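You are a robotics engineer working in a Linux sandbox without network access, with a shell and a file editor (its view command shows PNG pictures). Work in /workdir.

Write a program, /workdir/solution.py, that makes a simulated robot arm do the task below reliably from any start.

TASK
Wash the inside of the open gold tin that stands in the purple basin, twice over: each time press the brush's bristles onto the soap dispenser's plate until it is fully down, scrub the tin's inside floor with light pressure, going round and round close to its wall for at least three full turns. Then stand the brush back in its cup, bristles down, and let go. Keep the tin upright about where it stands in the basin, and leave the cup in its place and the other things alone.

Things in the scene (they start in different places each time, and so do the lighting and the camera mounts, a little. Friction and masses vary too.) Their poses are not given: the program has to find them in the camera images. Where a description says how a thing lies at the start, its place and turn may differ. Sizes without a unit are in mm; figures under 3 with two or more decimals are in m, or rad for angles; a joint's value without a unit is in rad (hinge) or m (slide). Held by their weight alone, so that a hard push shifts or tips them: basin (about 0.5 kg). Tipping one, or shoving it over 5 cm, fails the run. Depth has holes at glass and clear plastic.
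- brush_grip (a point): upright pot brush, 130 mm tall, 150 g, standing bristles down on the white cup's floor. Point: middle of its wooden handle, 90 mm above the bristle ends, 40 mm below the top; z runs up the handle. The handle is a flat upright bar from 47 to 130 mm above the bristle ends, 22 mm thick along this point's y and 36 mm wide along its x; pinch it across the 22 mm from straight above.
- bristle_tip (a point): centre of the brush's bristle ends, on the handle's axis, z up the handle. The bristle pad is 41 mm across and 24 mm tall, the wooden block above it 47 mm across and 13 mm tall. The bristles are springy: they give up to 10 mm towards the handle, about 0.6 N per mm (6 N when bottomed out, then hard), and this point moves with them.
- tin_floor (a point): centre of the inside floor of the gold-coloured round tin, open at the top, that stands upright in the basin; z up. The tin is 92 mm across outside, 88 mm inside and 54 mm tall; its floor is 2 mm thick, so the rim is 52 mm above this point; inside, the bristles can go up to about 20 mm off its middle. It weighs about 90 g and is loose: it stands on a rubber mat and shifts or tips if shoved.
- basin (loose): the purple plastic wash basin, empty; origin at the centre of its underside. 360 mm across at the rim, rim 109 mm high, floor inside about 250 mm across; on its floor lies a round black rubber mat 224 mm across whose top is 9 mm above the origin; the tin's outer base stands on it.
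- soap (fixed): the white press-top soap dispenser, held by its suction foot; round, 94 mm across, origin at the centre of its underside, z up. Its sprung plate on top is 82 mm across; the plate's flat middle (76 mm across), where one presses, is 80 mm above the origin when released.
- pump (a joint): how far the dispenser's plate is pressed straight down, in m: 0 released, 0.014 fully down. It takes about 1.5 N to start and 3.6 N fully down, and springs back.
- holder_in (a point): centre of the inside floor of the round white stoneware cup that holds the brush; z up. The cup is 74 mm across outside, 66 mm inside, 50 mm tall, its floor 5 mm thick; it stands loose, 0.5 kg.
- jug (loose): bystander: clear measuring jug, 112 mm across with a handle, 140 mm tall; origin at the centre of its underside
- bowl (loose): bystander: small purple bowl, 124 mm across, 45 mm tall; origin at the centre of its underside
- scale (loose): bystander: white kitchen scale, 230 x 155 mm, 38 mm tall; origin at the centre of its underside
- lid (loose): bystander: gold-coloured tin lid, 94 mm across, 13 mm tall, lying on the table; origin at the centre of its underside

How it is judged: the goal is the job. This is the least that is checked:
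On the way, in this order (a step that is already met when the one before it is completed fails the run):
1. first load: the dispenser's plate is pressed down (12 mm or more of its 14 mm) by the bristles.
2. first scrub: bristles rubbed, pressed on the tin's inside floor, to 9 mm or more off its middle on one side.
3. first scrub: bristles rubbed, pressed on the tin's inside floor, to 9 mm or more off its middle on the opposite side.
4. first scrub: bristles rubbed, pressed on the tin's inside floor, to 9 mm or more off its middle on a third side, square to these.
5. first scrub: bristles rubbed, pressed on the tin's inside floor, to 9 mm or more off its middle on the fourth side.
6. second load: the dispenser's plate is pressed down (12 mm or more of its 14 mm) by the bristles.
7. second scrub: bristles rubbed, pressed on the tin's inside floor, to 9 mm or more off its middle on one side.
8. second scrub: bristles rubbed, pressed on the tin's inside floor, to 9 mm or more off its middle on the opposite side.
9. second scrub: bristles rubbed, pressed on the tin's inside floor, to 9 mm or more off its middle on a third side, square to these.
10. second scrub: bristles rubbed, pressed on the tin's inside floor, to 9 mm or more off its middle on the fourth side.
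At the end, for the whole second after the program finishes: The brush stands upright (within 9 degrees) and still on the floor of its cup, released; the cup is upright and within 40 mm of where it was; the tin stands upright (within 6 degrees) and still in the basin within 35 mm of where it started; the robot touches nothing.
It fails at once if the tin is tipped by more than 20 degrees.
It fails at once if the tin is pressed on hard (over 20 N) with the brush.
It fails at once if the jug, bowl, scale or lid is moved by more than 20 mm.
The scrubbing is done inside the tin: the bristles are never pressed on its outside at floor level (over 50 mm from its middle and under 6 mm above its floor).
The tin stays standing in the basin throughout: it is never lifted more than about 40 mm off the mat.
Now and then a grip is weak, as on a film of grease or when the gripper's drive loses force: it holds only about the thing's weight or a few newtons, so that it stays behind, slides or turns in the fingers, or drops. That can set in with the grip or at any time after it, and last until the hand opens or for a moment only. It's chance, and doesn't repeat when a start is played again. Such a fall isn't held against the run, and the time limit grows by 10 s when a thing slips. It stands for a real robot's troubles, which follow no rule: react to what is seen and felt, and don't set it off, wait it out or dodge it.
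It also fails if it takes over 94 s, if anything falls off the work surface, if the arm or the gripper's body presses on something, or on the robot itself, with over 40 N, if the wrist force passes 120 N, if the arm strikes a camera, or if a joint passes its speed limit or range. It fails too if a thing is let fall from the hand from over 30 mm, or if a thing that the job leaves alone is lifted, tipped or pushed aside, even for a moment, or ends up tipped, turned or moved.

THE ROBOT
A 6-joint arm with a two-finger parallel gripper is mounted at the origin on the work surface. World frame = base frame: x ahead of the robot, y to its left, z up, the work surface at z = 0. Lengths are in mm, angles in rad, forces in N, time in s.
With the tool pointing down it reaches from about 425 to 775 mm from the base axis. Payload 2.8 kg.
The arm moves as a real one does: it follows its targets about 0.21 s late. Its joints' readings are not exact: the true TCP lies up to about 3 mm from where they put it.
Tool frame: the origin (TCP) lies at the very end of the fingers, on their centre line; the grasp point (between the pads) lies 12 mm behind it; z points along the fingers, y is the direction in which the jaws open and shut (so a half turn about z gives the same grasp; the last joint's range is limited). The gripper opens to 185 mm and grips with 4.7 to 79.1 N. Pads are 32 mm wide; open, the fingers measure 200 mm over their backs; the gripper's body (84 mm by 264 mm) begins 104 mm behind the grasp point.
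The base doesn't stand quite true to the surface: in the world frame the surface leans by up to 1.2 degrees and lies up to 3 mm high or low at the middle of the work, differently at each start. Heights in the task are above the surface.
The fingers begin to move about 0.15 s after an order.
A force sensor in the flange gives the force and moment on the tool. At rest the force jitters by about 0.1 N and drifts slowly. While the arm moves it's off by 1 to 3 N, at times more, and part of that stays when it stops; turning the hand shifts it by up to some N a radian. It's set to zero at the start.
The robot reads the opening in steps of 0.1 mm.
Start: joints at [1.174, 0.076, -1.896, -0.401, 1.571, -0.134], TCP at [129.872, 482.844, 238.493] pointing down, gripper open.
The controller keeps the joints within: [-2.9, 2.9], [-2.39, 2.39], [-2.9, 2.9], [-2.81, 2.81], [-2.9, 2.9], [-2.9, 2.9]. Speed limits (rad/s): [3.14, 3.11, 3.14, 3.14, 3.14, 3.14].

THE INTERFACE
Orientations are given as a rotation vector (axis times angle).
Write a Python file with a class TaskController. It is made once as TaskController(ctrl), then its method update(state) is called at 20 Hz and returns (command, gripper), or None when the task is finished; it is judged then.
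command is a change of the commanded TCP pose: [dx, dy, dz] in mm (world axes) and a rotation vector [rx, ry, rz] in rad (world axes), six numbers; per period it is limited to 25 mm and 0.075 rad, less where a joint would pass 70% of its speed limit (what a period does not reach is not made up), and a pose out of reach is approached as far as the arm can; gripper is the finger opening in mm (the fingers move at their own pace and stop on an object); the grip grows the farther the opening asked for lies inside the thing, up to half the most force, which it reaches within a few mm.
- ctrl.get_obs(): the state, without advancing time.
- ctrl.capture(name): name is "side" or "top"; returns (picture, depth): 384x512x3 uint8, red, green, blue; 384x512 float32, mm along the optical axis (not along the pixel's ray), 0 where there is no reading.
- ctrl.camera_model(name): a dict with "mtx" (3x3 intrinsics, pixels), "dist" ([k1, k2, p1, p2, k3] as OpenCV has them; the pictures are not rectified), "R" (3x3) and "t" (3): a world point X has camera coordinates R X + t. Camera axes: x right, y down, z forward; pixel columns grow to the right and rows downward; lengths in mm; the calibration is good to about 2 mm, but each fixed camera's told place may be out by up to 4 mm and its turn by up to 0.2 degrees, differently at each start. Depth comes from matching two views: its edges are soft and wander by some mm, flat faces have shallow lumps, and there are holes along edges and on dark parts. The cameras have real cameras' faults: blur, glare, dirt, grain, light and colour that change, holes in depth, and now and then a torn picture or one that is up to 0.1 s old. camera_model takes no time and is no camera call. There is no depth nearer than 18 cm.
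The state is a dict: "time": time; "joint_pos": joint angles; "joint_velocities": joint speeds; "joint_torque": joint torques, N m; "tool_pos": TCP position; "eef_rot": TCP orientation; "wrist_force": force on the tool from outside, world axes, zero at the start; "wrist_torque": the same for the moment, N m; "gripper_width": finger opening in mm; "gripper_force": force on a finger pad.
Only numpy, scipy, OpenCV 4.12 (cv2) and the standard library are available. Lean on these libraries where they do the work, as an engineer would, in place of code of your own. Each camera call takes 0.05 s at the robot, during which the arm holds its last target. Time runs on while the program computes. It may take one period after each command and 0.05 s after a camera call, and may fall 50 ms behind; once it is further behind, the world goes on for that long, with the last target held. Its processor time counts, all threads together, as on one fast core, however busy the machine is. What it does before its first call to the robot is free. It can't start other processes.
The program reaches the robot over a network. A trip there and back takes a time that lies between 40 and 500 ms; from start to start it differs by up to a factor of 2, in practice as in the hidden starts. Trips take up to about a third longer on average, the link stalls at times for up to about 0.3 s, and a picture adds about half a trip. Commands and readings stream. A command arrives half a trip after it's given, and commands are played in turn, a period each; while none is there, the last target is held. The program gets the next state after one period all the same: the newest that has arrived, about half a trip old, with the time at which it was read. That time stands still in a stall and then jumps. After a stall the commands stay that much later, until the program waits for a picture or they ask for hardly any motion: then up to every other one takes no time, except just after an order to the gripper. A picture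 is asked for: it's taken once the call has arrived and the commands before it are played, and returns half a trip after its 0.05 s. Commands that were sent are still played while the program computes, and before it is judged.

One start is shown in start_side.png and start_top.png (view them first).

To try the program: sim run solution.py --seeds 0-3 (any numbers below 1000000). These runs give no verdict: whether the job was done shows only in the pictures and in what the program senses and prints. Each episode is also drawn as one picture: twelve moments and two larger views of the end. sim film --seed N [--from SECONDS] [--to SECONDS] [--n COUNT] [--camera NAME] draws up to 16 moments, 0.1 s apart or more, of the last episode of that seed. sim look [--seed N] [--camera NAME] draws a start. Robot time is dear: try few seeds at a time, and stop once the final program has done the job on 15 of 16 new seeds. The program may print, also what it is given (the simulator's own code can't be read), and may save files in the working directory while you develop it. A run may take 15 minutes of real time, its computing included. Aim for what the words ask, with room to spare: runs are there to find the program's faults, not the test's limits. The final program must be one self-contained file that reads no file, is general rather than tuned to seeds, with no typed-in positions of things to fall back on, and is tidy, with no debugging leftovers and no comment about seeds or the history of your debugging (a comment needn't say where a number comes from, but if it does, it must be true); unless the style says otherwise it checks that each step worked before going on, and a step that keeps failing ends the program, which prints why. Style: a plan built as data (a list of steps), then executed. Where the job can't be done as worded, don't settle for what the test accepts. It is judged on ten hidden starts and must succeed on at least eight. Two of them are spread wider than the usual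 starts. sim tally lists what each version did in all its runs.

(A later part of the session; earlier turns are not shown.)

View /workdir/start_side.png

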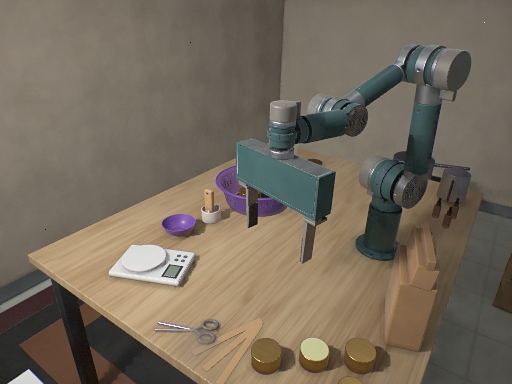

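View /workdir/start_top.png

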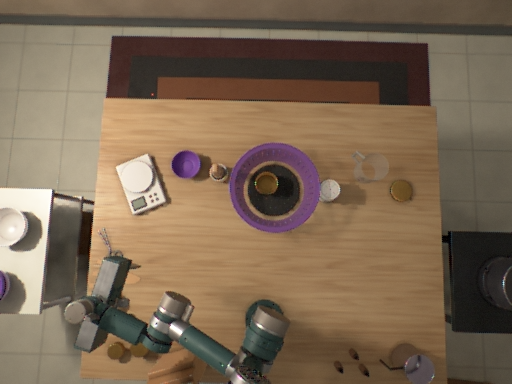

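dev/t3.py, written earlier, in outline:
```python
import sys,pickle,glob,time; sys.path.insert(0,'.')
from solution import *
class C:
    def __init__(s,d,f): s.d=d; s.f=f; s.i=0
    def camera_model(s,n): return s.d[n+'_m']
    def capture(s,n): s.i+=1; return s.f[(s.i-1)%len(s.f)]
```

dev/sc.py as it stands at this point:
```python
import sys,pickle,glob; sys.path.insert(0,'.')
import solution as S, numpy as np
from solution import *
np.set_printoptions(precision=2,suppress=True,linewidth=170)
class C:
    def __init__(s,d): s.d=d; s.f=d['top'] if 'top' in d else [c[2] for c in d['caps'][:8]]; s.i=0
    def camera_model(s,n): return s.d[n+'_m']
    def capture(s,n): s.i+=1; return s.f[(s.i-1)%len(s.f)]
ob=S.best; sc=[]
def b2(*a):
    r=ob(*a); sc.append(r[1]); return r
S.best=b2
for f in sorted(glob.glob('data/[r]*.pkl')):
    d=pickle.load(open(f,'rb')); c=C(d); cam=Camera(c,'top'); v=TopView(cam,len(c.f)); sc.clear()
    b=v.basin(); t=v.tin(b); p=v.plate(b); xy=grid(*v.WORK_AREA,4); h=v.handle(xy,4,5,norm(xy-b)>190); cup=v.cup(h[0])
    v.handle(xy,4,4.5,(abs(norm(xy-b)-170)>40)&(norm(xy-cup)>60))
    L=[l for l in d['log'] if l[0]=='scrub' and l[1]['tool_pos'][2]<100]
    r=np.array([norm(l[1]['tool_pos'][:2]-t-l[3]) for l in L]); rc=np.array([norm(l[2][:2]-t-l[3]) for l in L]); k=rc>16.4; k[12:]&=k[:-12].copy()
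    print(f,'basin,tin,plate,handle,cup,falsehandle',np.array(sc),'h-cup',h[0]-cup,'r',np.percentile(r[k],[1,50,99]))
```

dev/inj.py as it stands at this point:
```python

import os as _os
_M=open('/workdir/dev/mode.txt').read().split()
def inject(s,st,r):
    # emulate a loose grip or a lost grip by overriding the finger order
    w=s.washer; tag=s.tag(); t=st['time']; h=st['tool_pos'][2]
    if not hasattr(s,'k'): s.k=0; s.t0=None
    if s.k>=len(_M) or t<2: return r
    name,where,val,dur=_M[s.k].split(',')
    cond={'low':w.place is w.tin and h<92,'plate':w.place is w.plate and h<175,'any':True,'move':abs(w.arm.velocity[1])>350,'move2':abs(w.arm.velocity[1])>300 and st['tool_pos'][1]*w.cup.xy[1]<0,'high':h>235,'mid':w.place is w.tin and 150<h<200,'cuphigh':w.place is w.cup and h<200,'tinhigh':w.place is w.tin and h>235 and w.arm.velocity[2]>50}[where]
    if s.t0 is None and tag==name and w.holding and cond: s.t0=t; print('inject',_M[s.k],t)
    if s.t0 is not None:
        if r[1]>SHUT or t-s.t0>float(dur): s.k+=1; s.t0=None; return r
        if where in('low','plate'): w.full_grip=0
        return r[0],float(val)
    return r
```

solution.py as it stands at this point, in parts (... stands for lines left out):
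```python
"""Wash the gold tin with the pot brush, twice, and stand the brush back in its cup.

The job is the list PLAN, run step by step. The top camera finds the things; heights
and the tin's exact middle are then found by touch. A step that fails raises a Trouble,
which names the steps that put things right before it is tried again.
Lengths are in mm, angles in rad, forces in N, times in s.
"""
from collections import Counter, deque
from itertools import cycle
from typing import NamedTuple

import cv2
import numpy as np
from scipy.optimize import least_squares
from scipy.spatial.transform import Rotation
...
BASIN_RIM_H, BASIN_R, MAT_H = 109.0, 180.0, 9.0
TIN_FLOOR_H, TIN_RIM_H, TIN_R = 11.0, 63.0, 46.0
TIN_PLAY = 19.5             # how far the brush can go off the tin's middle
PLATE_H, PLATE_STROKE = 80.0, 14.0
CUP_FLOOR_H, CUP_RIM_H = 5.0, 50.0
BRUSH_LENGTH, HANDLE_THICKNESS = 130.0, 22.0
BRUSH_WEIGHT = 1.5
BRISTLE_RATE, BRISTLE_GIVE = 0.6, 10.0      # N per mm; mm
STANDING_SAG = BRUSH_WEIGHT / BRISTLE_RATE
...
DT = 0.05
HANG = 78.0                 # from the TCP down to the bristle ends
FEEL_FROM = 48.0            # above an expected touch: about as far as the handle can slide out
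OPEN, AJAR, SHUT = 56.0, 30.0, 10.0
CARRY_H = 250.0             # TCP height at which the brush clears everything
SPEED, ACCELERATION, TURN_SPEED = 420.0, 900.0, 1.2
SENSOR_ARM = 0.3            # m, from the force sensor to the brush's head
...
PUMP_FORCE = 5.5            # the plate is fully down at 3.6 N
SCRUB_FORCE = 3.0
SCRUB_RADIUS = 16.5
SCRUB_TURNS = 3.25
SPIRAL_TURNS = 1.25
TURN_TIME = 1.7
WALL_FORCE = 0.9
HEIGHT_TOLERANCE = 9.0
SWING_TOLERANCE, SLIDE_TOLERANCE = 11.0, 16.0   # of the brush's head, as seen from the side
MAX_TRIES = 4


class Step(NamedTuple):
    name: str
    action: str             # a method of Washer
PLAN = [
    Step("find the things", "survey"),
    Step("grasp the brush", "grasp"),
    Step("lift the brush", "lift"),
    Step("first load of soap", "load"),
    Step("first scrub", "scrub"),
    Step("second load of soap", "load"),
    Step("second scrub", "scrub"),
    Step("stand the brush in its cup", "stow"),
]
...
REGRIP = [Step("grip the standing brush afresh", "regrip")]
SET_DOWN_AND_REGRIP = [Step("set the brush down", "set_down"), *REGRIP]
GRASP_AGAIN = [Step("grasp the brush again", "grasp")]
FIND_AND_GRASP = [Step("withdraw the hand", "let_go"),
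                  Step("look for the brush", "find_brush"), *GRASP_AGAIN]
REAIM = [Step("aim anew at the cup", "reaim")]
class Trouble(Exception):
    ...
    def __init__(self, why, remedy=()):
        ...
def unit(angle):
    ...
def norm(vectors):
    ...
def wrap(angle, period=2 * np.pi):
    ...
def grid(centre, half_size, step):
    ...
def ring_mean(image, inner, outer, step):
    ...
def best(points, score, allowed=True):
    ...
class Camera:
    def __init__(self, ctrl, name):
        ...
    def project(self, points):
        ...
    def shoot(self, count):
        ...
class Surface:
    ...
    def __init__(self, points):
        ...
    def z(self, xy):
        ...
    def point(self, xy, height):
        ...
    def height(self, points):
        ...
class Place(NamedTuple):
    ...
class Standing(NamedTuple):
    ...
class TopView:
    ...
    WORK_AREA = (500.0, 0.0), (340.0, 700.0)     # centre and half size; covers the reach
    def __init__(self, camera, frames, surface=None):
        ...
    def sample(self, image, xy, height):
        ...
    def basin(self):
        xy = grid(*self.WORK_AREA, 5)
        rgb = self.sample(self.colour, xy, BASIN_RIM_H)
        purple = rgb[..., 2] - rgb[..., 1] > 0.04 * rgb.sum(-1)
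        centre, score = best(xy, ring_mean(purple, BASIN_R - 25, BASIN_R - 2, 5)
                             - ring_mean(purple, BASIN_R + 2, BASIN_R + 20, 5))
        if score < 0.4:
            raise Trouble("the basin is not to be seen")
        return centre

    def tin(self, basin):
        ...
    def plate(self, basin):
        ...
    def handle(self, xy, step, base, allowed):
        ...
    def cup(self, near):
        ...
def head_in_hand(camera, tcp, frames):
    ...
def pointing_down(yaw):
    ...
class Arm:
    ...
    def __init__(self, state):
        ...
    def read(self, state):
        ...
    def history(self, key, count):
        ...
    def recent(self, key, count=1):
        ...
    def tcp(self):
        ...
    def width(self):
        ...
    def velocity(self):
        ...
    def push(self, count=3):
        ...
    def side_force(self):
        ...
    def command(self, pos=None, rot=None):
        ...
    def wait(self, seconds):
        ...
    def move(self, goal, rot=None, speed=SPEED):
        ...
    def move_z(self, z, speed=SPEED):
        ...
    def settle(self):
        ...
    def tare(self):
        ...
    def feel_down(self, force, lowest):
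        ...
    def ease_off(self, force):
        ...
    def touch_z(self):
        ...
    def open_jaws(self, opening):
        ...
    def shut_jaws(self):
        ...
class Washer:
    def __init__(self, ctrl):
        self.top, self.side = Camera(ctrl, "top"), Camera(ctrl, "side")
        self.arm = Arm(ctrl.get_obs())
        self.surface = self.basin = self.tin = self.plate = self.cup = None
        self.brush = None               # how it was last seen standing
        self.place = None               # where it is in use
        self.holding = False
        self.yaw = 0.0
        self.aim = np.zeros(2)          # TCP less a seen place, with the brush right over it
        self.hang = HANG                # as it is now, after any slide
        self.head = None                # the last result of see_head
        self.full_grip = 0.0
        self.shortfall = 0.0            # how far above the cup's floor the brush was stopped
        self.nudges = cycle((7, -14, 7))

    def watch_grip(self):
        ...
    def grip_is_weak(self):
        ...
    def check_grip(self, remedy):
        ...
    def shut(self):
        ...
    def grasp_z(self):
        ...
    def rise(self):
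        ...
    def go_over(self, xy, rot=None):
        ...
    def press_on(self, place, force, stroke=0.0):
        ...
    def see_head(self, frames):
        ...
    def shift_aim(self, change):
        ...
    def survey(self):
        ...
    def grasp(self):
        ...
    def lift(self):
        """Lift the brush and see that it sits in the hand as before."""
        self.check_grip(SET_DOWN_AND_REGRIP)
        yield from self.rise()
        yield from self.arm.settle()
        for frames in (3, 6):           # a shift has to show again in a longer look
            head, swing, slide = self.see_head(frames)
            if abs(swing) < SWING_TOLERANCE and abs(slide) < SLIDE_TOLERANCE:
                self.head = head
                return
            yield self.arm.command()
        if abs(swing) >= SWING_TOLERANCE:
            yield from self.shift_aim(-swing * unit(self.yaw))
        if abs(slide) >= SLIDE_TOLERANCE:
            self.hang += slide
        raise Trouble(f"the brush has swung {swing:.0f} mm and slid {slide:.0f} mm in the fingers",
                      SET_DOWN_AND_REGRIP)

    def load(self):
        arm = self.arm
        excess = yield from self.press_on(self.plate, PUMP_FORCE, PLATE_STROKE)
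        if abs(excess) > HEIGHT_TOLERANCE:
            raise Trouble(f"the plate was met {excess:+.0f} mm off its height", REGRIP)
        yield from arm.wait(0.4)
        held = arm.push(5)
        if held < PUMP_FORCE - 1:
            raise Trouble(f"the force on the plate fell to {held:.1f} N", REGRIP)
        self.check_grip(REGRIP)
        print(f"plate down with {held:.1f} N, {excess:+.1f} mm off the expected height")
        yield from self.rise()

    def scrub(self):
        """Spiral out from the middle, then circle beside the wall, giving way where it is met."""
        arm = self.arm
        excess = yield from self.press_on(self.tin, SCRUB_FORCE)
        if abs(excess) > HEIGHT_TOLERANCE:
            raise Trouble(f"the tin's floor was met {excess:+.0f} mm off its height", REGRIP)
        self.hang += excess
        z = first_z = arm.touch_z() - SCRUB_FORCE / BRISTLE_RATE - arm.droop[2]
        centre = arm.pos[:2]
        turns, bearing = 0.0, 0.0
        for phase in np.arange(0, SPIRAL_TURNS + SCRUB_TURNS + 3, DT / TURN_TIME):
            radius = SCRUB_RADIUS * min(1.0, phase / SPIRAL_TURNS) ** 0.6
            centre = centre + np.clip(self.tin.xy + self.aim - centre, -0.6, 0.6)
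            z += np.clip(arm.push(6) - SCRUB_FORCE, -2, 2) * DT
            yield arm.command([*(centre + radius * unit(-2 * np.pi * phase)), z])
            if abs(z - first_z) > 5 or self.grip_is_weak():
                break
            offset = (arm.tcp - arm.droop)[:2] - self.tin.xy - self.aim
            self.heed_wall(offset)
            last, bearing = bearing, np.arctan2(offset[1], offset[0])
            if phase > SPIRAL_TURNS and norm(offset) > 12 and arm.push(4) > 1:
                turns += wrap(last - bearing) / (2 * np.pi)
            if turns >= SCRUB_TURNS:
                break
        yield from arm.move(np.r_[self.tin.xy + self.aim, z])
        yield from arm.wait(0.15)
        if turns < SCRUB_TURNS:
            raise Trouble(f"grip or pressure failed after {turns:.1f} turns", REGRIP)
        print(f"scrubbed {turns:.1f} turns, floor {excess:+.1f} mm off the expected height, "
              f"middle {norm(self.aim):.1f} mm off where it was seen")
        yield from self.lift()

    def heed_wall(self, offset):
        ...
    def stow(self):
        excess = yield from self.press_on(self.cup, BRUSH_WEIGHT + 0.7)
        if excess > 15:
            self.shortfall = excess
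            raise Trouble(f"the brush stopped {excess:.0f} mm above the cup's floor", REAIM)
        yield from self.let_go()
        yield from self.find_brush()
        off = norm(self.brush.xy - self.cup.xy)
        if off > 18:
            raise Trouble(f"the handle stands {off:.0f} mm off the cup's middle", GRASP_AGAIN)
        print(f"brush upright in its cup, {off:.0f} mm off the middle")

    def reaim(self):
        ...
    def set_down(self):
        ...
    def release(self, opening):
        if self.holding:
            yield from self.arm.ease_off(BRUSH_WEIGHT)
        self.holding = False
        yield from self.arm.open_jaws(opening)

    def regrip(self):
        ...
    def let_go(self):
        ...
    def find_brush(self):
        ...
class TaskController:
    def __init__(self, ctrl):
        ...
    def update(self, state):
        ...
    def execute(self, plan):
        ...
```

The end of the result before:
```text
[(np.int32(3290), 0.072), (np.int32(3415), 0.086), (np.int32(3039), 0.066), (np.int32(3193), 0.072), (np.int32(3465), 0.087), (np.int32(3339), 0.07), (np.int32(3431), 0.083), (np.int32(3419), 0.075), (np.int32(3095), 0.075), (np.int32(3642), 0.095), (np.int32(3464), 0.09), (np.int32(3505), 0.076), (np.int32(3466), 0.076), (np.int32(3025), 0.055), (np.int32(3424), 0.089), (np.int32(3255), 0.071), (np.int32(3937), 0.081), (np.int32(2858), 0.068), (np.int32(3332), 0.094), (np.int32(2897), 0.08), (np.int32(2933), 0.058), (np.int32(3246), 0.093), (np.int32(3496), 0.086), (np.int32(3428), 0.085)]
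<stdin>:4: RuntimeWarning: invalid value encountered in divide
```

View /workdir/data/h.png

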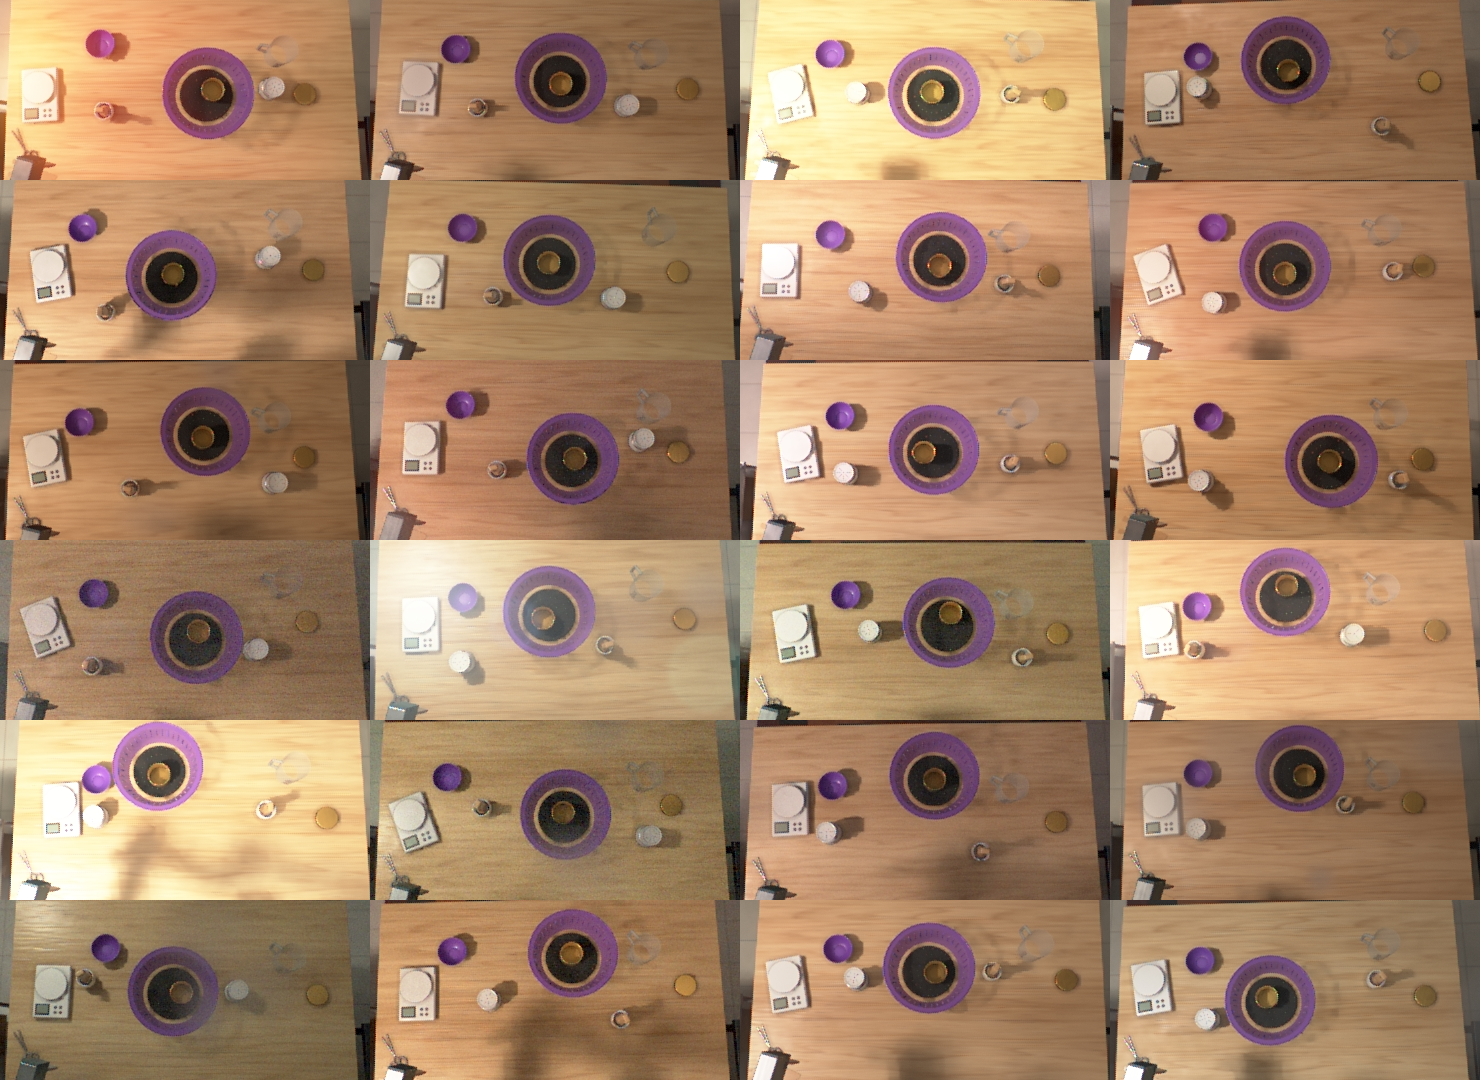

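```bash
cd /workdir; python3 - <<'E'
s=open('solution.py').read()
def rep(a,b):
    global s
    assert s.count(a)==1,a
    s=s.replace(a,b)
rep('''        xy = grid(*self.WORK_AREA, 5)
''','''        middle, half_size = self.WORK_AREA
        xy = grid(middle, np.add(half_size, [BASIN_R, 0]), 5)
''')
rep("> 0.04 * rgb.sum(-1)","> 0.02 * rgb.sum(-1)")
rep("HEIGHT_TOLERANCE = 9.0","HEIGHT_TOLERANCE = 11.0     # of a touch, before the brush counts as having slid")
rep('''        if abs(excess) > HEIGHT_TOLERANCE:
            raise Trouble(f"the tin's floor was met {excess:+.0f} mm off its height", REGRIP)
        self.hang += excess
''','''        self.hang += excess
        slid = self.hang - HANG
        if abs(slid) > HEIGHT_TOLERANCE:
            raise Trouble(f"the tin's floor was met {slid:+.0f} mm off its height", REGRIP)
''')
rep('floor {excess:+.1f} mm off the expected','floor {slid:+.1f} mm off the expected')
rep('''        excess = yield from self.press_on(self.cup, BRUSH_WEIGHT + 0.7)
        if excess > 15:
            self.shortfall = excess
            raise Trouble(f"the brush stopped {excess:.0f} mm above the cup's floor", REAIM)
''','''        if self.holding:
            self.shortfall = yield from self.press_on(self.cup, BRUSH_WEIGHT + 0.7)
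            if self.shortfall > 15:     # on the rim it is 21 or more
                raise Trouble(f"stopped {self.shortfall:.0f} mm above the cup's floor", REAIM)
''')
rep('''and the tin's exact middle are then found by touch. A step that fails raises a Trouble,
which names the steps that put things right before it is tried again.
''','''and the tin's wall are then felt with the wrist sensor, and the side camera checks how the
brush sits in the hand. A step that fails raises a Trouble, which names the steps that put
things right before it is tried again.
''')
open('solution.py','w').write(s)
E
cat > dev/inj2.py <<'E'

PLAN[4:7]=[]
def inject(s,st,r):
    w=s.washer; tag=s.tag()
    if not hasattr(s,'n'): s.n=0; s.mode=open('/workdir/dev/mode.txt').read().strip()
    if s.mode=='rim':
        if tag=='load' and w.place is w.plate and s.n==0: s.n=1; w.aim=w.aim+13*unit(w.yaw+np.pi/2)
    elif tag=='stow':
        s.n+=1
        if s.n in (8,22): return r[0],22.5
    return r
E
cat solution.py dev/wrap.py dev/inj2.py > dev/injected.py; echo rim > dev/mode.txt; sim run dev/injected.py --seeds 22; echo slide > dev/mode.txt; sim run dev/injected.py --seeds 23
python3 - <<'E'
import sys,glob; sys.path.insert(0,'dev'); sys.path.insert(0,'.')
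from t3 import *
for f in sorted(glob.glob('data/r*.pkl')):
    H=[head_in_hand(Camera(C(d,fr),'side'),st['tool_pos'],len(fr)) for d,st,fr,_ in list(looks(f))[:3]]
    print(f,[None if h is None else (h+[0,0,78]).round().astype(int).tolist() for h in H])
E
python3 dev/sc.py
```

```text
seed 22: ran (30.21 s)
  peaks (forces smoothed over 0.04 s; joint_speed as a share of its limit): {'wrist_N': 5.04, 'joint_speed': 0.36}
  printed:
    /workdir/data/r33289.pkl
    plate down with 6.0 N, -6.8 mm off the expected height
    brush upright in its cup, 12 mm off the middle
    Done.
    tin moved [-0.1  0.3] cup moved [0. 1.]
    low grip samples 154 [('load', 9.07, 33), ('load', 9.11, 33), ('load', 9.16, 33), ('load', 9.22, 33), ('load', 9.26, 33), ('load', 9.32, 33), ('load', 9.36, 33), ('load', 9.42, 33)]
seed 22 drawn, picture: /workdir/pics/film_29_22.png
1 run
seed 23: ran (34.66 s)
  peaks (forces smoothed over 0.04 s; joint_speed as a share of its limit): {'wrist_N': 7.47, 'joint_speed': 0.35}
  printed:
    /workdir/data/r6142.pkl
    plate down with 7.7 N, -1.4 mm off the expected height
    23.0 s, stand the brush in its cup: stopped 18 mm above the cup's floor
    brush upright in its cup, 2 mm off the middle
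    Done.
    tin moved [0.3 0.1] cup moved [0. 0.]
    low grip samples 0 []
seed 23 drawn, picture: /workdir/pics/film_30_23.png
1 run
data/r11955.pkl [[3, -4, 2], [-1, -4, -2], [-1, -4, -1]]
data/r1259.pkl [[0, 3, 8], [-9, -4, -56], [-3, 1, 8]]
data/r13666.pkl [[3, 5, 0], [0, 6, 3], [-1, 4, 2]]
data/r15006.pkl [[-3, 1, 0], [-7, 4, 7], [-8, 2, 7]]
data/r15261.pkl [[-4, 4, 13], [-7, 1, 5], [-8, 6, 7]]
data/r16674.pkl [[3, 2, -1], [3, 0, -5], [2, 1, -4]]
data/r17825.pkl [[4, 12, 2]]
data/r22517.pkl [[-4, -5, 5], [-3, -2, 4], [-3, -2, 6]]
data/r26061.pkl [[3, 0, 14], [-1, 2, 17], [0, 3, 13]]
data/r26761.pkl [[-3, -1, 12], [-2, -2, 10], [-3, -2, 7]]
data/r26934.pkl [[-1, 10, -3], [1, 8, -6], [-4, 11, -9]]
data/r2837.pkl [[5, 4, -1], [6, 3, 0], [5, 6, 4]]
data/r32431.pkl [[11, 7, 0], [11, 7, -2], [12, 4, -2]]
data/r33289.pkl [[-3, 3, -4]]
data/r6142.pkl [[6, 3, 9], [6, 0, -11]]
data/r7527.pkl [[-3, 6, 11], [-7, 9, 1], [-7, 10, 1]]
data/r11955.pkl basin,tin,plate,handle,cup,falsehandle [ 0.95 14.72  0.97  0.76 37.98  0.  ] h-cup [-1. -1.] r [14.99 15.99 17.43]
data/r1259.pkl basin,tin,plate,handle,cup,falsehandle [ 0.93 21.14  0.95  0.86 22.34  0.  ] h-cup [ 5. -7.] r [15.04 16.04 17.95]
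data/r13666.pkl basin,tin,plate,handle,cup,falsehandle [ 0.96 17.49  0.95  0.76 34.49  0.  ] h-cup [ 0. -2.] r [15.11 16.07 17.93]
data/r15006.pkl basin,tin,plate,handle,cup,falsehandle [ 0.96 18.22  0.97  0.93 44.02  0.01] h-cup [-3. -6.] r [14.95 15.98 17.47]
data/r15261.pkl basin,tin,plate,handle,cup,falsehandle [ 0.91 19.71  0.97  0.9  28.39  0.  ] h-cup [ 0. -2.] r [15.05 16.   17.75]
data/r16674.pkl basin,tin,plate,handle,cup,falsehandle [ 0.93 17.69  0.98  0.76 33.51  0.  ] h-cup [-4. -5.] r [15.04 16.   17.55]
Traceback (most recent call last):
  File "/workdir/dev/sc.py", line 19, in <module>
    print(f,'basin,tin,plate,handle,cup,falsehandle',np.array(sc),'h-cup',h[0]-cup,'r',np.percentile(r[k],[1,50,99]))
                                                                                       ~~~~~~~~~~~~~^^^^^^^^^^^^^^^^
IndexError: index -1 is out of bounds for axis 0 with size 0
```

```bash
cd /workdir; python3 - <<'E'
s=open('solution.py').read()
def rep(a,b):
    global s
    assert s.count(a)==1,a
    s=s.replace(a,b)
rep("= 11.0, 16.0 ","= 11.0, 18.0 ")
rep('''        """Lift the brush and see that it sits in the hand as before."""''','''        """Lift the brush and see that it has neither swung nor slid down in the hand."""''')
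rep("and abs(slide) < SLIDE_TOLERANCE:","and slide < SLIDE_TOLERANCE:")
rep('''        if abs(slide) >= SLIDE_TOLERANCE:
            self.hang += slide
''','''        if slide >= SLIDE_TOLERANCE:
            self.hang, self.head = self.hang + slide, None
''')
open('solution.py','w').write(s)
E
sed -i 's/w.aim+13\*/w.aim-18*/' dev/inj2.py; cat solution.py dev/wrap.py dev/inj2.py > dev/injected.py; echo rim > dev/mode.txt; sim run dev/injected.py --seeds 25; awk 'length>100' solution.py; grep -n -i "seed\|debug\|open(" solution.py
```

```text
seed 25: ran (38.47 s, 0.18 s of it while the program computed)
  peaks (forces smoothed over 0.04 s; joint_speed as a share of its limit): {'wrist_N': 26.92, 'joint_speed': 0.34}
  printed:
    /workdir/data/r26061.pkl
    plate down with 6.1 N, -0.8 mm off the expected height
    22.1 s, stand the brush in its cup: stopped 43 mm above the cup's floor
    27.3 s, stand the brush in its cup: stopped 27 mm above the cup's floor
    31.9 s, stand the brush in its cup: stopped 43 mm above the cup's floor
    36.7 s, stand the brush in its cup: stopped 44 mm above the cup's floor
    Giving up: 'stand the brush in its cup' failed 4 times.
    tin moved [0.1 0.1] cup moved [-1. -3.]
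    low grip samples 0 []
seed 25 drawn, picture: /workdir/pics/film_31_25.png
1 run
```

```bash
cd /workdir; sed -i 's/self.nudges = cycle((7, -14, 7))/self.nudges = cycle((10, -20, 30))      # to either side in turn, about the cup'"'"'s play/' solution.py; grep -n nudges solution.py; cat solution.py dev/wrap.py dev/inj2.py > dev/injected.py; sim run dev/injected.py --seeds 25
```

```text
439:        self.nudges = cycle((10, -20, 30))      # to either side in turn, about the cup's play
634:            yield from self.shift_aim(next(self.nudges) * unit(self.yaw + np.pi / 2))
seed 25: ran (34.39 s, 0.05 s of it while the program computed)
  peaks (forces smoothed over 0.04 s; joint_speed as a share of its limit): {'wrist_N': 5.09, 'joint_speed': 0.35}
  printed:
    /workdir/data/r26061.pkl
    plate down with 5.9 N, -4.5 mm off the expected height
    22.2 s, stand the brush in its cup: stopped 40 mm above the cup's floor
    brush upright in its cup, 6 mm off the middle
    Done.
    tin moved [-0.1 -0.1] cup moved [0. 0.]
    low grip samples 129 [('lift', 9.41, 18), ('lift', 9.45, 17), ('load', 9.88, 16), ('load', 9.93, 16), ('load', 9.97, 16), ('load', 10.02, 16), ('load', 10.07, 16), ('load', 10.12, 16)]
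seed 25 drawn, picture: /workdir/pics/film_32_25.png
1 run
```

```bash
cd /workdir; sim run solution.py --seeds 200-207
```

```text
seed 200: ran (67.38 s, 0.12 s of it while the program computed)
  peaks (forces smoothed over 0.04 s; joint_speed as a share of its limit): {'wrist_N': 5.31, 'joint_speed': 0.34}
  printed:
    plate down with 5.8 N, +0.5 mm off the expected height
    scrubbed 3.3 turns, floor +0.5 mm off the expected height, middle 0.0 mm off where it was seen
    plate down with 6.2 N, +0.3 mm off the expected height
    scrubbed 3.3 turns, floor +0.3 mm off the expected height, middle 0.0 mm off where it was seen
    brush upright in its cup, 3 mm off the middle
    Done.
seed 201: ran (67.99 s, 0.15 s of it while the program computed)
  peaks (forces smoothed over 0.04 s; joint_speed as a share of its limit): {'wrist_N': 6.62, 'joint_speed': 0.38}
  printed:
    plate down with 5.8 N, -2.6 mm off the expected height
    scrubbed 3.3 turns, floor -1.7 mm off the expected height, middle 0.0 mm off where it was seen
    plate down with 5.7 N, -0.6 mm off the expected height
    scrubbed 3.3 turns, floor -1.7 mm off the expected height, middle 0.0 mm off where it was seen
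    brush upright in its cup, 1 mm off the middle
    Done.
seed 202: ran (68.58 s, 0.05 s of it while the program computed)
  peaks (forces smoothed over 0.04 s; joint_speed as a share of its limit): {'wrist_N': 7.29, 'joint_speed': 0.34}
  printed:
    plate down with 6.3 N, -0.4 mm off the expected height
    scrubbed 3.3 turns, floor +0.2 mm off the expected height, middle 0.0 mm off where it was seen
    plate down with 6.4 N, +0.5 mm off the expected height
    scrubbed 3.3 turns, floor -0.1 mm off the expected height, middle 0.0 mm off where it was seen
    brush upright in its cup, 5 mm off the middle
    Done.
seed 203: ran (65.18 s)
  peaks (forces smoothed over 0.04 s; joint_speed as a share of its limit): {'wrist_N': 4.92, 'joint_speed': 0.33}
  printed:
    plate down with 6.0 N, +3.0 mm off the expected height
    scrubbed 3.3 turns, floor +2.0 mm off the expected height, middle 0.0 mm off where it was seen
    plate down with 5.8 N, +0.9 mm off the expected height
    scrubbed 3.3 turns, floor +0.8 mm off the expected height, middle 0.0 mm off where it was seen
    brush upright in its cup, 2 mm off the middle
    Done.
seed 204: ran (63.67 s)
  peaks (forces smoothed over 0.04 s; joint_speed as a share of its limit): {'wrist_N': 7.03, 'joint_speed': 0.41}
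  printed:
    plate down with 5.9 N, +0.1 mm off the expected height
    scrubbed 3.3 turns, floor +0.2 mm off the expected height, middle 4.1 mm off where it was seen
    plate down with 6.1 N, +0.0 mm off the expected height
    scrubbed 3.3 turns, floor +0.9 mm off the expected height, middle 4.1 mm off where it was seen
    brush upright in its cup, 5 mm off the middle
    Done.
seed 205: ran (74.18 s, 0.05 s of it while the program computed)
  peaks (forces smoothed over 0.04 s; joint_speed as a share of its limit): {'wrist_N': 4.61, 'joint_speed': 0.34}
  printed:
    9.5 s, first load of soap: the grip has lost force
    plate down with 5.6 N, +2.3 mm off the expected height
    scrubbed 3.3 turns, floor +0.0 mm off the expected height, middle 0.0 mm off where it was seen
    plate down with 5.8 N, -0.1 mm off the expected height
    scrubbed 3.3 turns, floor -1.8 mm off the expected height, middle 0.0 mm off where it was seen
    brush upright in its cup, 4 mm off the middle
    Done.
seed 206: ran (66.63 s)
  peaks (forces smoothed over 0.04 s; joint_speed as a share of its limit): {'wrist_N': 5.03, 'joint_speed': 0.31}
  printed:
    plate down with 6.2 N, -0.4 mm off the expected height
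    scrubbed 3.3 turns, floor -0.2 mm off the expected height, middle 1.3 mm off where it was seen
    plate down with 5.9 N, +0.1 mm off the expected height
    scrubbed 3.3 turns, floor -0.3 mm off the expected height, middle 1.3 mm off where it was seen
    brush upright in its cup, 2 mm off the middle
    Done.
seed 207: ran (68.83 s)
  peaks (forces smoothed over 0.04 s; joint_speed as a share of its limit): {'wrist_N': 5.35, 'joint_speed': 0.34}
  printed:
    plate down with 5.7 N, -1.2 mm off the expected height
    scrubbed 3.3 turns, floor +0.2 mm off the expected height, middle 3.5 mm off where it was seen
    plate down with 5.9 N, -1.4 mm off the expected height
    scrubbed 3.3 turns, floor -0.1 mm off the expected height, middle 3.5 mm off where it was seen
    brush upright in its cup, 2 mm off the middle
    Done.
seed 200 drawn, picture: /workdir/pics/film_40_200.png
seed 201 drawn, picture: /workdir/pics/film_40_201.png
seed 202 drawn, picture: /workdir/pics/film_40_202.png
seed 203 drawn, picture: /workdir/pics/film_40_203.png
seed 204 drawn, picture: /workdir/pics/film_40_204.png
seed 205 drawn, picture: /workdir/pics/film_40_205.png
seed 206 drawn, picture: /workdir/pics/film_40_206.png
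seed 207 drawn, picture: /workdir/pics/film_40_207.png
8 run
```

```bash
cd /workdir; sim run solution.py --seeds 208-215; sim tally
```

```text
seed 208: ran (67.18 s, 0.07 s of it while the program computed)
  peaks (forces smoothed over 0.04 s; joint_speed as a share of its limit): {'wrist_N': 6.45, 'joint_speed': 0.29}
  printed:
    plate down with 5.8 N, -0.7 mm off the expected height
    scrubbed 3.3 turns, floor -0.9 mm off the expected height, middle 0.0 mm off where it was seen
    plate down with 6.1 N, -0.4 mm off the expected height
    scrubbed 3.3 turns, floor -0.8 mm off the expected height, middle 0.0 mm off where it was seen
    brush upright in its cup, 2 mm off the middle
    Done.
seed 209: ran (68.33 s, 0.11 s of it while the program computed)
  peaks (forces smoothed over 0.04 s; joint_speed as a share of its limit): {'wrist_N': 4.86, 'joint_speed': 0.34}
  printed:
    plate down with 5.7 N, +0.9 mm off the expected height
    scrubbed 3.3 turns, floor -0.4 mm off the expected height, middle 1.4 mm off where it was seen
    plate down with 5.9 N, +0.6 mm off the expected height
    scrubbed 3.3 turns, floor -1.4 mm off the expected height, middle 1.4 mm off where it was seen
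    brush upright in its cup, 1 mm off the middle
    Done.
seed 210: ran (62.78 s, 0.08 s of it while the program computed)
  peaks (forces smoothed over 0.04 s; joint_speed as a share of its limit): {'wrist_N': 6.26, 'joint_speed': 0.38}
  printed:
    plate down with 5.9 N, -1.2 mm off the expected height
    scrubbed 3.3 turns, floor +0.2 mm off the expected height, middle 0.0 mm off where it was seen
    plate down with 5.6 N, -0.7 mm off the expected height
    scrubbed 3.3 turns, floor -0.5 mm off the expected height, middle 0.0 mm off where it was seen
    brush upright in its cup, 6 mm off the middle
    Done.
seed 211: ran (68.15 s, 0.11 s of it while the program computed)
  peaks (forces smoothed over 0.04 s; joint_speed as a share of its limit): {'wrist_N': 5.15, 'joint_speed': 0.3}
  printed:
    plate down with 5.8 N, +0.2 mm off the expected height
    scrubbed 3.3 turns, floor +0.3 mm off the expected height, middle 3.0 mm off where it was seen
    plate down with 5.9 N, -0.4 mm off the expected height
    scrubbed 3.3 turns, floor +0.3 mm off the expected height, middle 3.0 mm off where it was seen
    brush upright in its cup, 4 mm off the middle
    Done.
seed 212: ran (74.73 s, 0.08 s of it while the program computed)
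  peaks (forces smoothed over 0.04 s; joint_speed as a share of its limit): {'wrist_N': 6.96, 'joint_speed': 0.37}
  printed:
    9.1 s, first load of soap: the grip has lost force
    plate down with 5.7 N, -1.3 mm off the expected height
    scrubbed 3.3 turns, floor -0.6 mm off the expected height, middle 0.0 mm off where it was seen
    plate down with 5.7 N, -0.4 mm off the expected height
    scrubbed 3.3 turns, floor -0.7 mm off the expected height, middle 0.0 mm off where it was seen
    brush upright in its cup, 2 mm off the middle
    Done.
seed 213: ran (68.19 s)
  peaks (forces smoothed over 0.04 s; joint_speed as a share of its limit): {'wrist_N': 4.77, 'joint_speed': 0.38}
  printed:
    plate down with 6.2 N, -1.7 mm off the expected height
    scrubbed 3.3 turns, floor -1.8 mm off the expected height, middle 0.0 mm off where it was seen
    plate down with 5.7 N, -2.3 mm off the expected height
    scrubbed 3.3 turns, floor -4.0 mm off the expected height, middle 0.0 mm off where it was seen
    brush upright in its cup, 1 mm off the middle
    Done.
seed 214: ran (70.12 s)
  peaks (forces smoothed over 0.04 s; joint_speed as a share of its limit): {'wrist_N': 9.07, 'joint_speed': 0.31}
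  printed:
    plate down with 6.3 N, +2.5 mm off the expected height
    scrubbed 3.3 turns, floor +2.0 mm off the expected height, middle 4.6 mm off where it was seen
    plate down with 8.5 N, -0.4 mm off the expected height
    scrubbed 3.3 turns, floor +2.3 mm off the expected height, middle 4.6 mm off where it was seen
    brush upright in its cup, 4 mm off the middle
    Done.
seed 215: ran (67.23 s)
  peaks (forces smoothed over 0.04 s; joint_speed as a share of its limit): {'wrist_N': 5.17, 'joint_speed': 0.3}
  printed:
    plate down with 5.8 N, +0.3 mm off the expected height
    scrubbed 3.3 turns, floor +0.6 mm off the expected height, middle 0.0 mm off where it was seen
    plate down with 6.3 N, -0.6 mm off the expected height
    scrubbed 3.3 turns, floor +0.1 mm off the expected height, middle 0.0 mm off where it was seen
    brush upright in its cup, 2 mm off the middle
    Done.
seed 208 drawn, picture: /workdir/pics/film_48_208.png
seed 209 drawn, picture: /workdir/pics/film_48_209.png
seed 210 drawn, picture: /workdir/pics/film_48_210.png
seed 211 drawn, picture: /workdir/pics/film_48_211.png
seed 212 drawn, picture: /workdir/pics/film_48_212.png
seed 213 drawn, picture: /workdir/pics/film_48_213.png
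seed 214 drawn, picture: /workdir/pics/film_48_214.png
seed 215 drawn, picture: /workdir/pics/film_48_215.png
8 run
version 1, dev/grab.py: 4 runs, on seeds 0-3; peak wrist force 0 N, highest fall 0 mm, largest shift of a thing to be left alone 0 mm
version 2, dev/exp.py: 2 runs, on seeds 0-1; peak wrist force 23 N, highest fall 0 mm, largest shift of a thing to be left alone 6 mm
version 3, dev/logged.py: 4 runs, on seeds 4-7; peak wrist force 14 N, highest fall 0 mm, largest shift of a thing to be left alone 0 mm
version 4, dev/logged.py: 4 runs, on seeds 8-11; peak wrist force 8 N, highest fall 0 mm, largest shift of a thing to be left alone 3 mm
version 5, dev/injected.py: 1 runs, on seeds 4; peak wrist force 0 N, highest fall 0 mm, largest shift of a thing to be left alone 0 mm
version 6, dev/injected.py: 3 runs, on seeds 4-6; peak wrist force 7 N, highest fall 138 mm, largest shift of a thing to be left alone 1 mm
version 7, dev/injected.py: 2 runs, on seeds 7-8; peak wrist force 32 N, highest fall 136 mm, largest shift of a thing to be left alone 8 mm
version 8, dev/logged.py: 8 runs, on seeds 20-27; peak wrist force 8 N, highest fall 0 mm, largest shift of a thing to be left alone 1 mm
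version 9, dev/injected.py: 2 runs, on seeds 22-23; peak wrist force 8 N, highest fall 3 mm, largest shift of a thing to be left alone 0 mm
version 10, dev/injected.py: 1 runs, on seeds 25; peak wrist force 27 N, highest fall 0 mm, largest shift of a thing to be left alone 2 mm
version 11, dev/injected.py: 1 runs, on seeds 25; peak wrist force 5 N, highest fall 0 mm, largest shift of a thing to be left alone 0 mm
version 12, solution.py as it stands: 16 runs, on seeds 200-215; peak wrist force 9 N, highest fall 0 mm, largest shift of a thing to be left alone 2 mm
```

```bash
cd /workdir; python3 -c "
import cv2,glob,numpy as np
F=sorted(glob.glob('pics/film_4[08]_2*.png')); T=[]
for f in F:
    im=cv2.imread(f); T.append(np.vstack([im[815:975,90:530],im[820:1000,720:1160]]))
cv2.imwrite('data/h.png',np.vstack([np.hstack(T[i:i+4]) for i in range(0,16,4)])); print(len(F))"
```

View /workdir/data/h.png

```text
16
```

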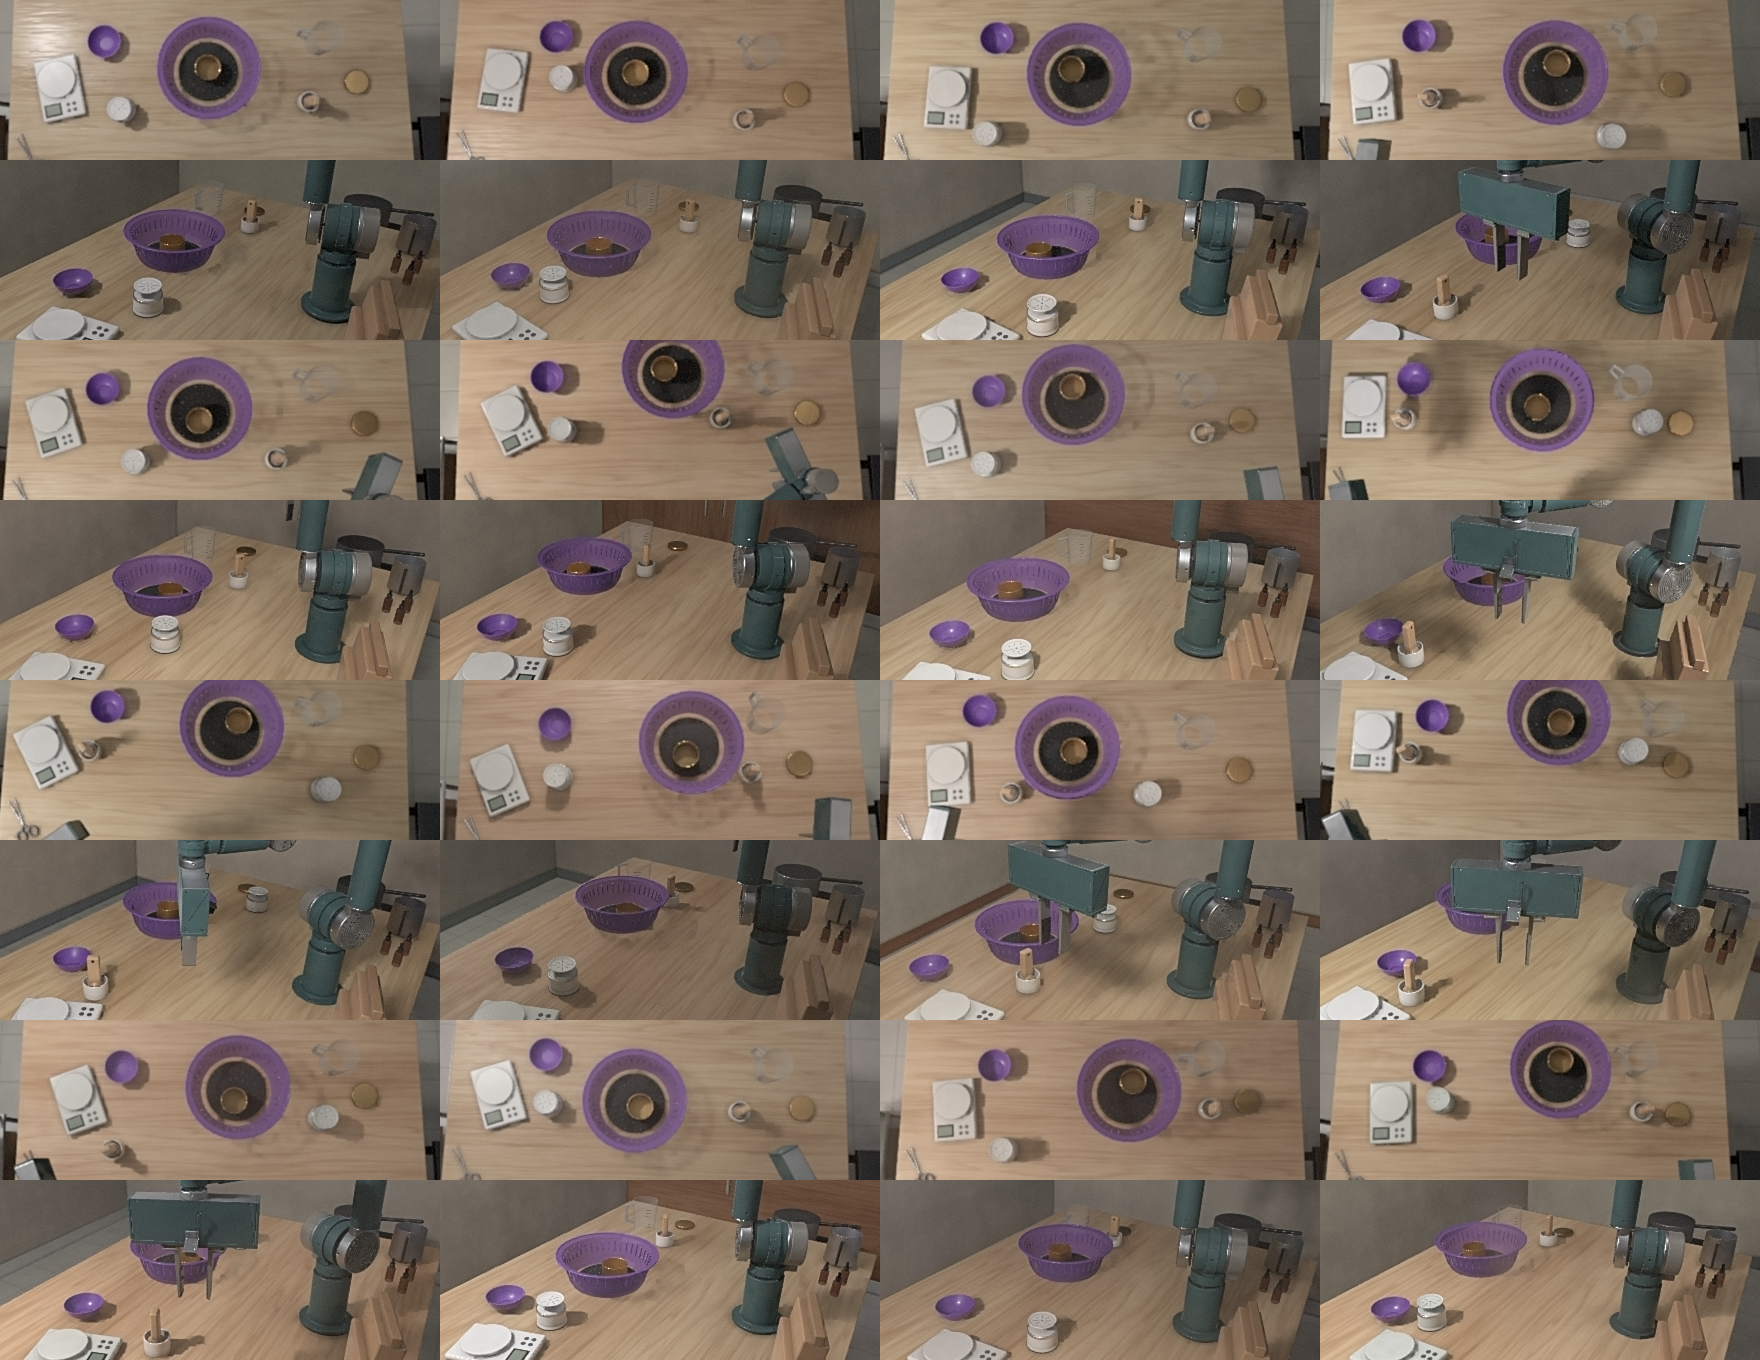

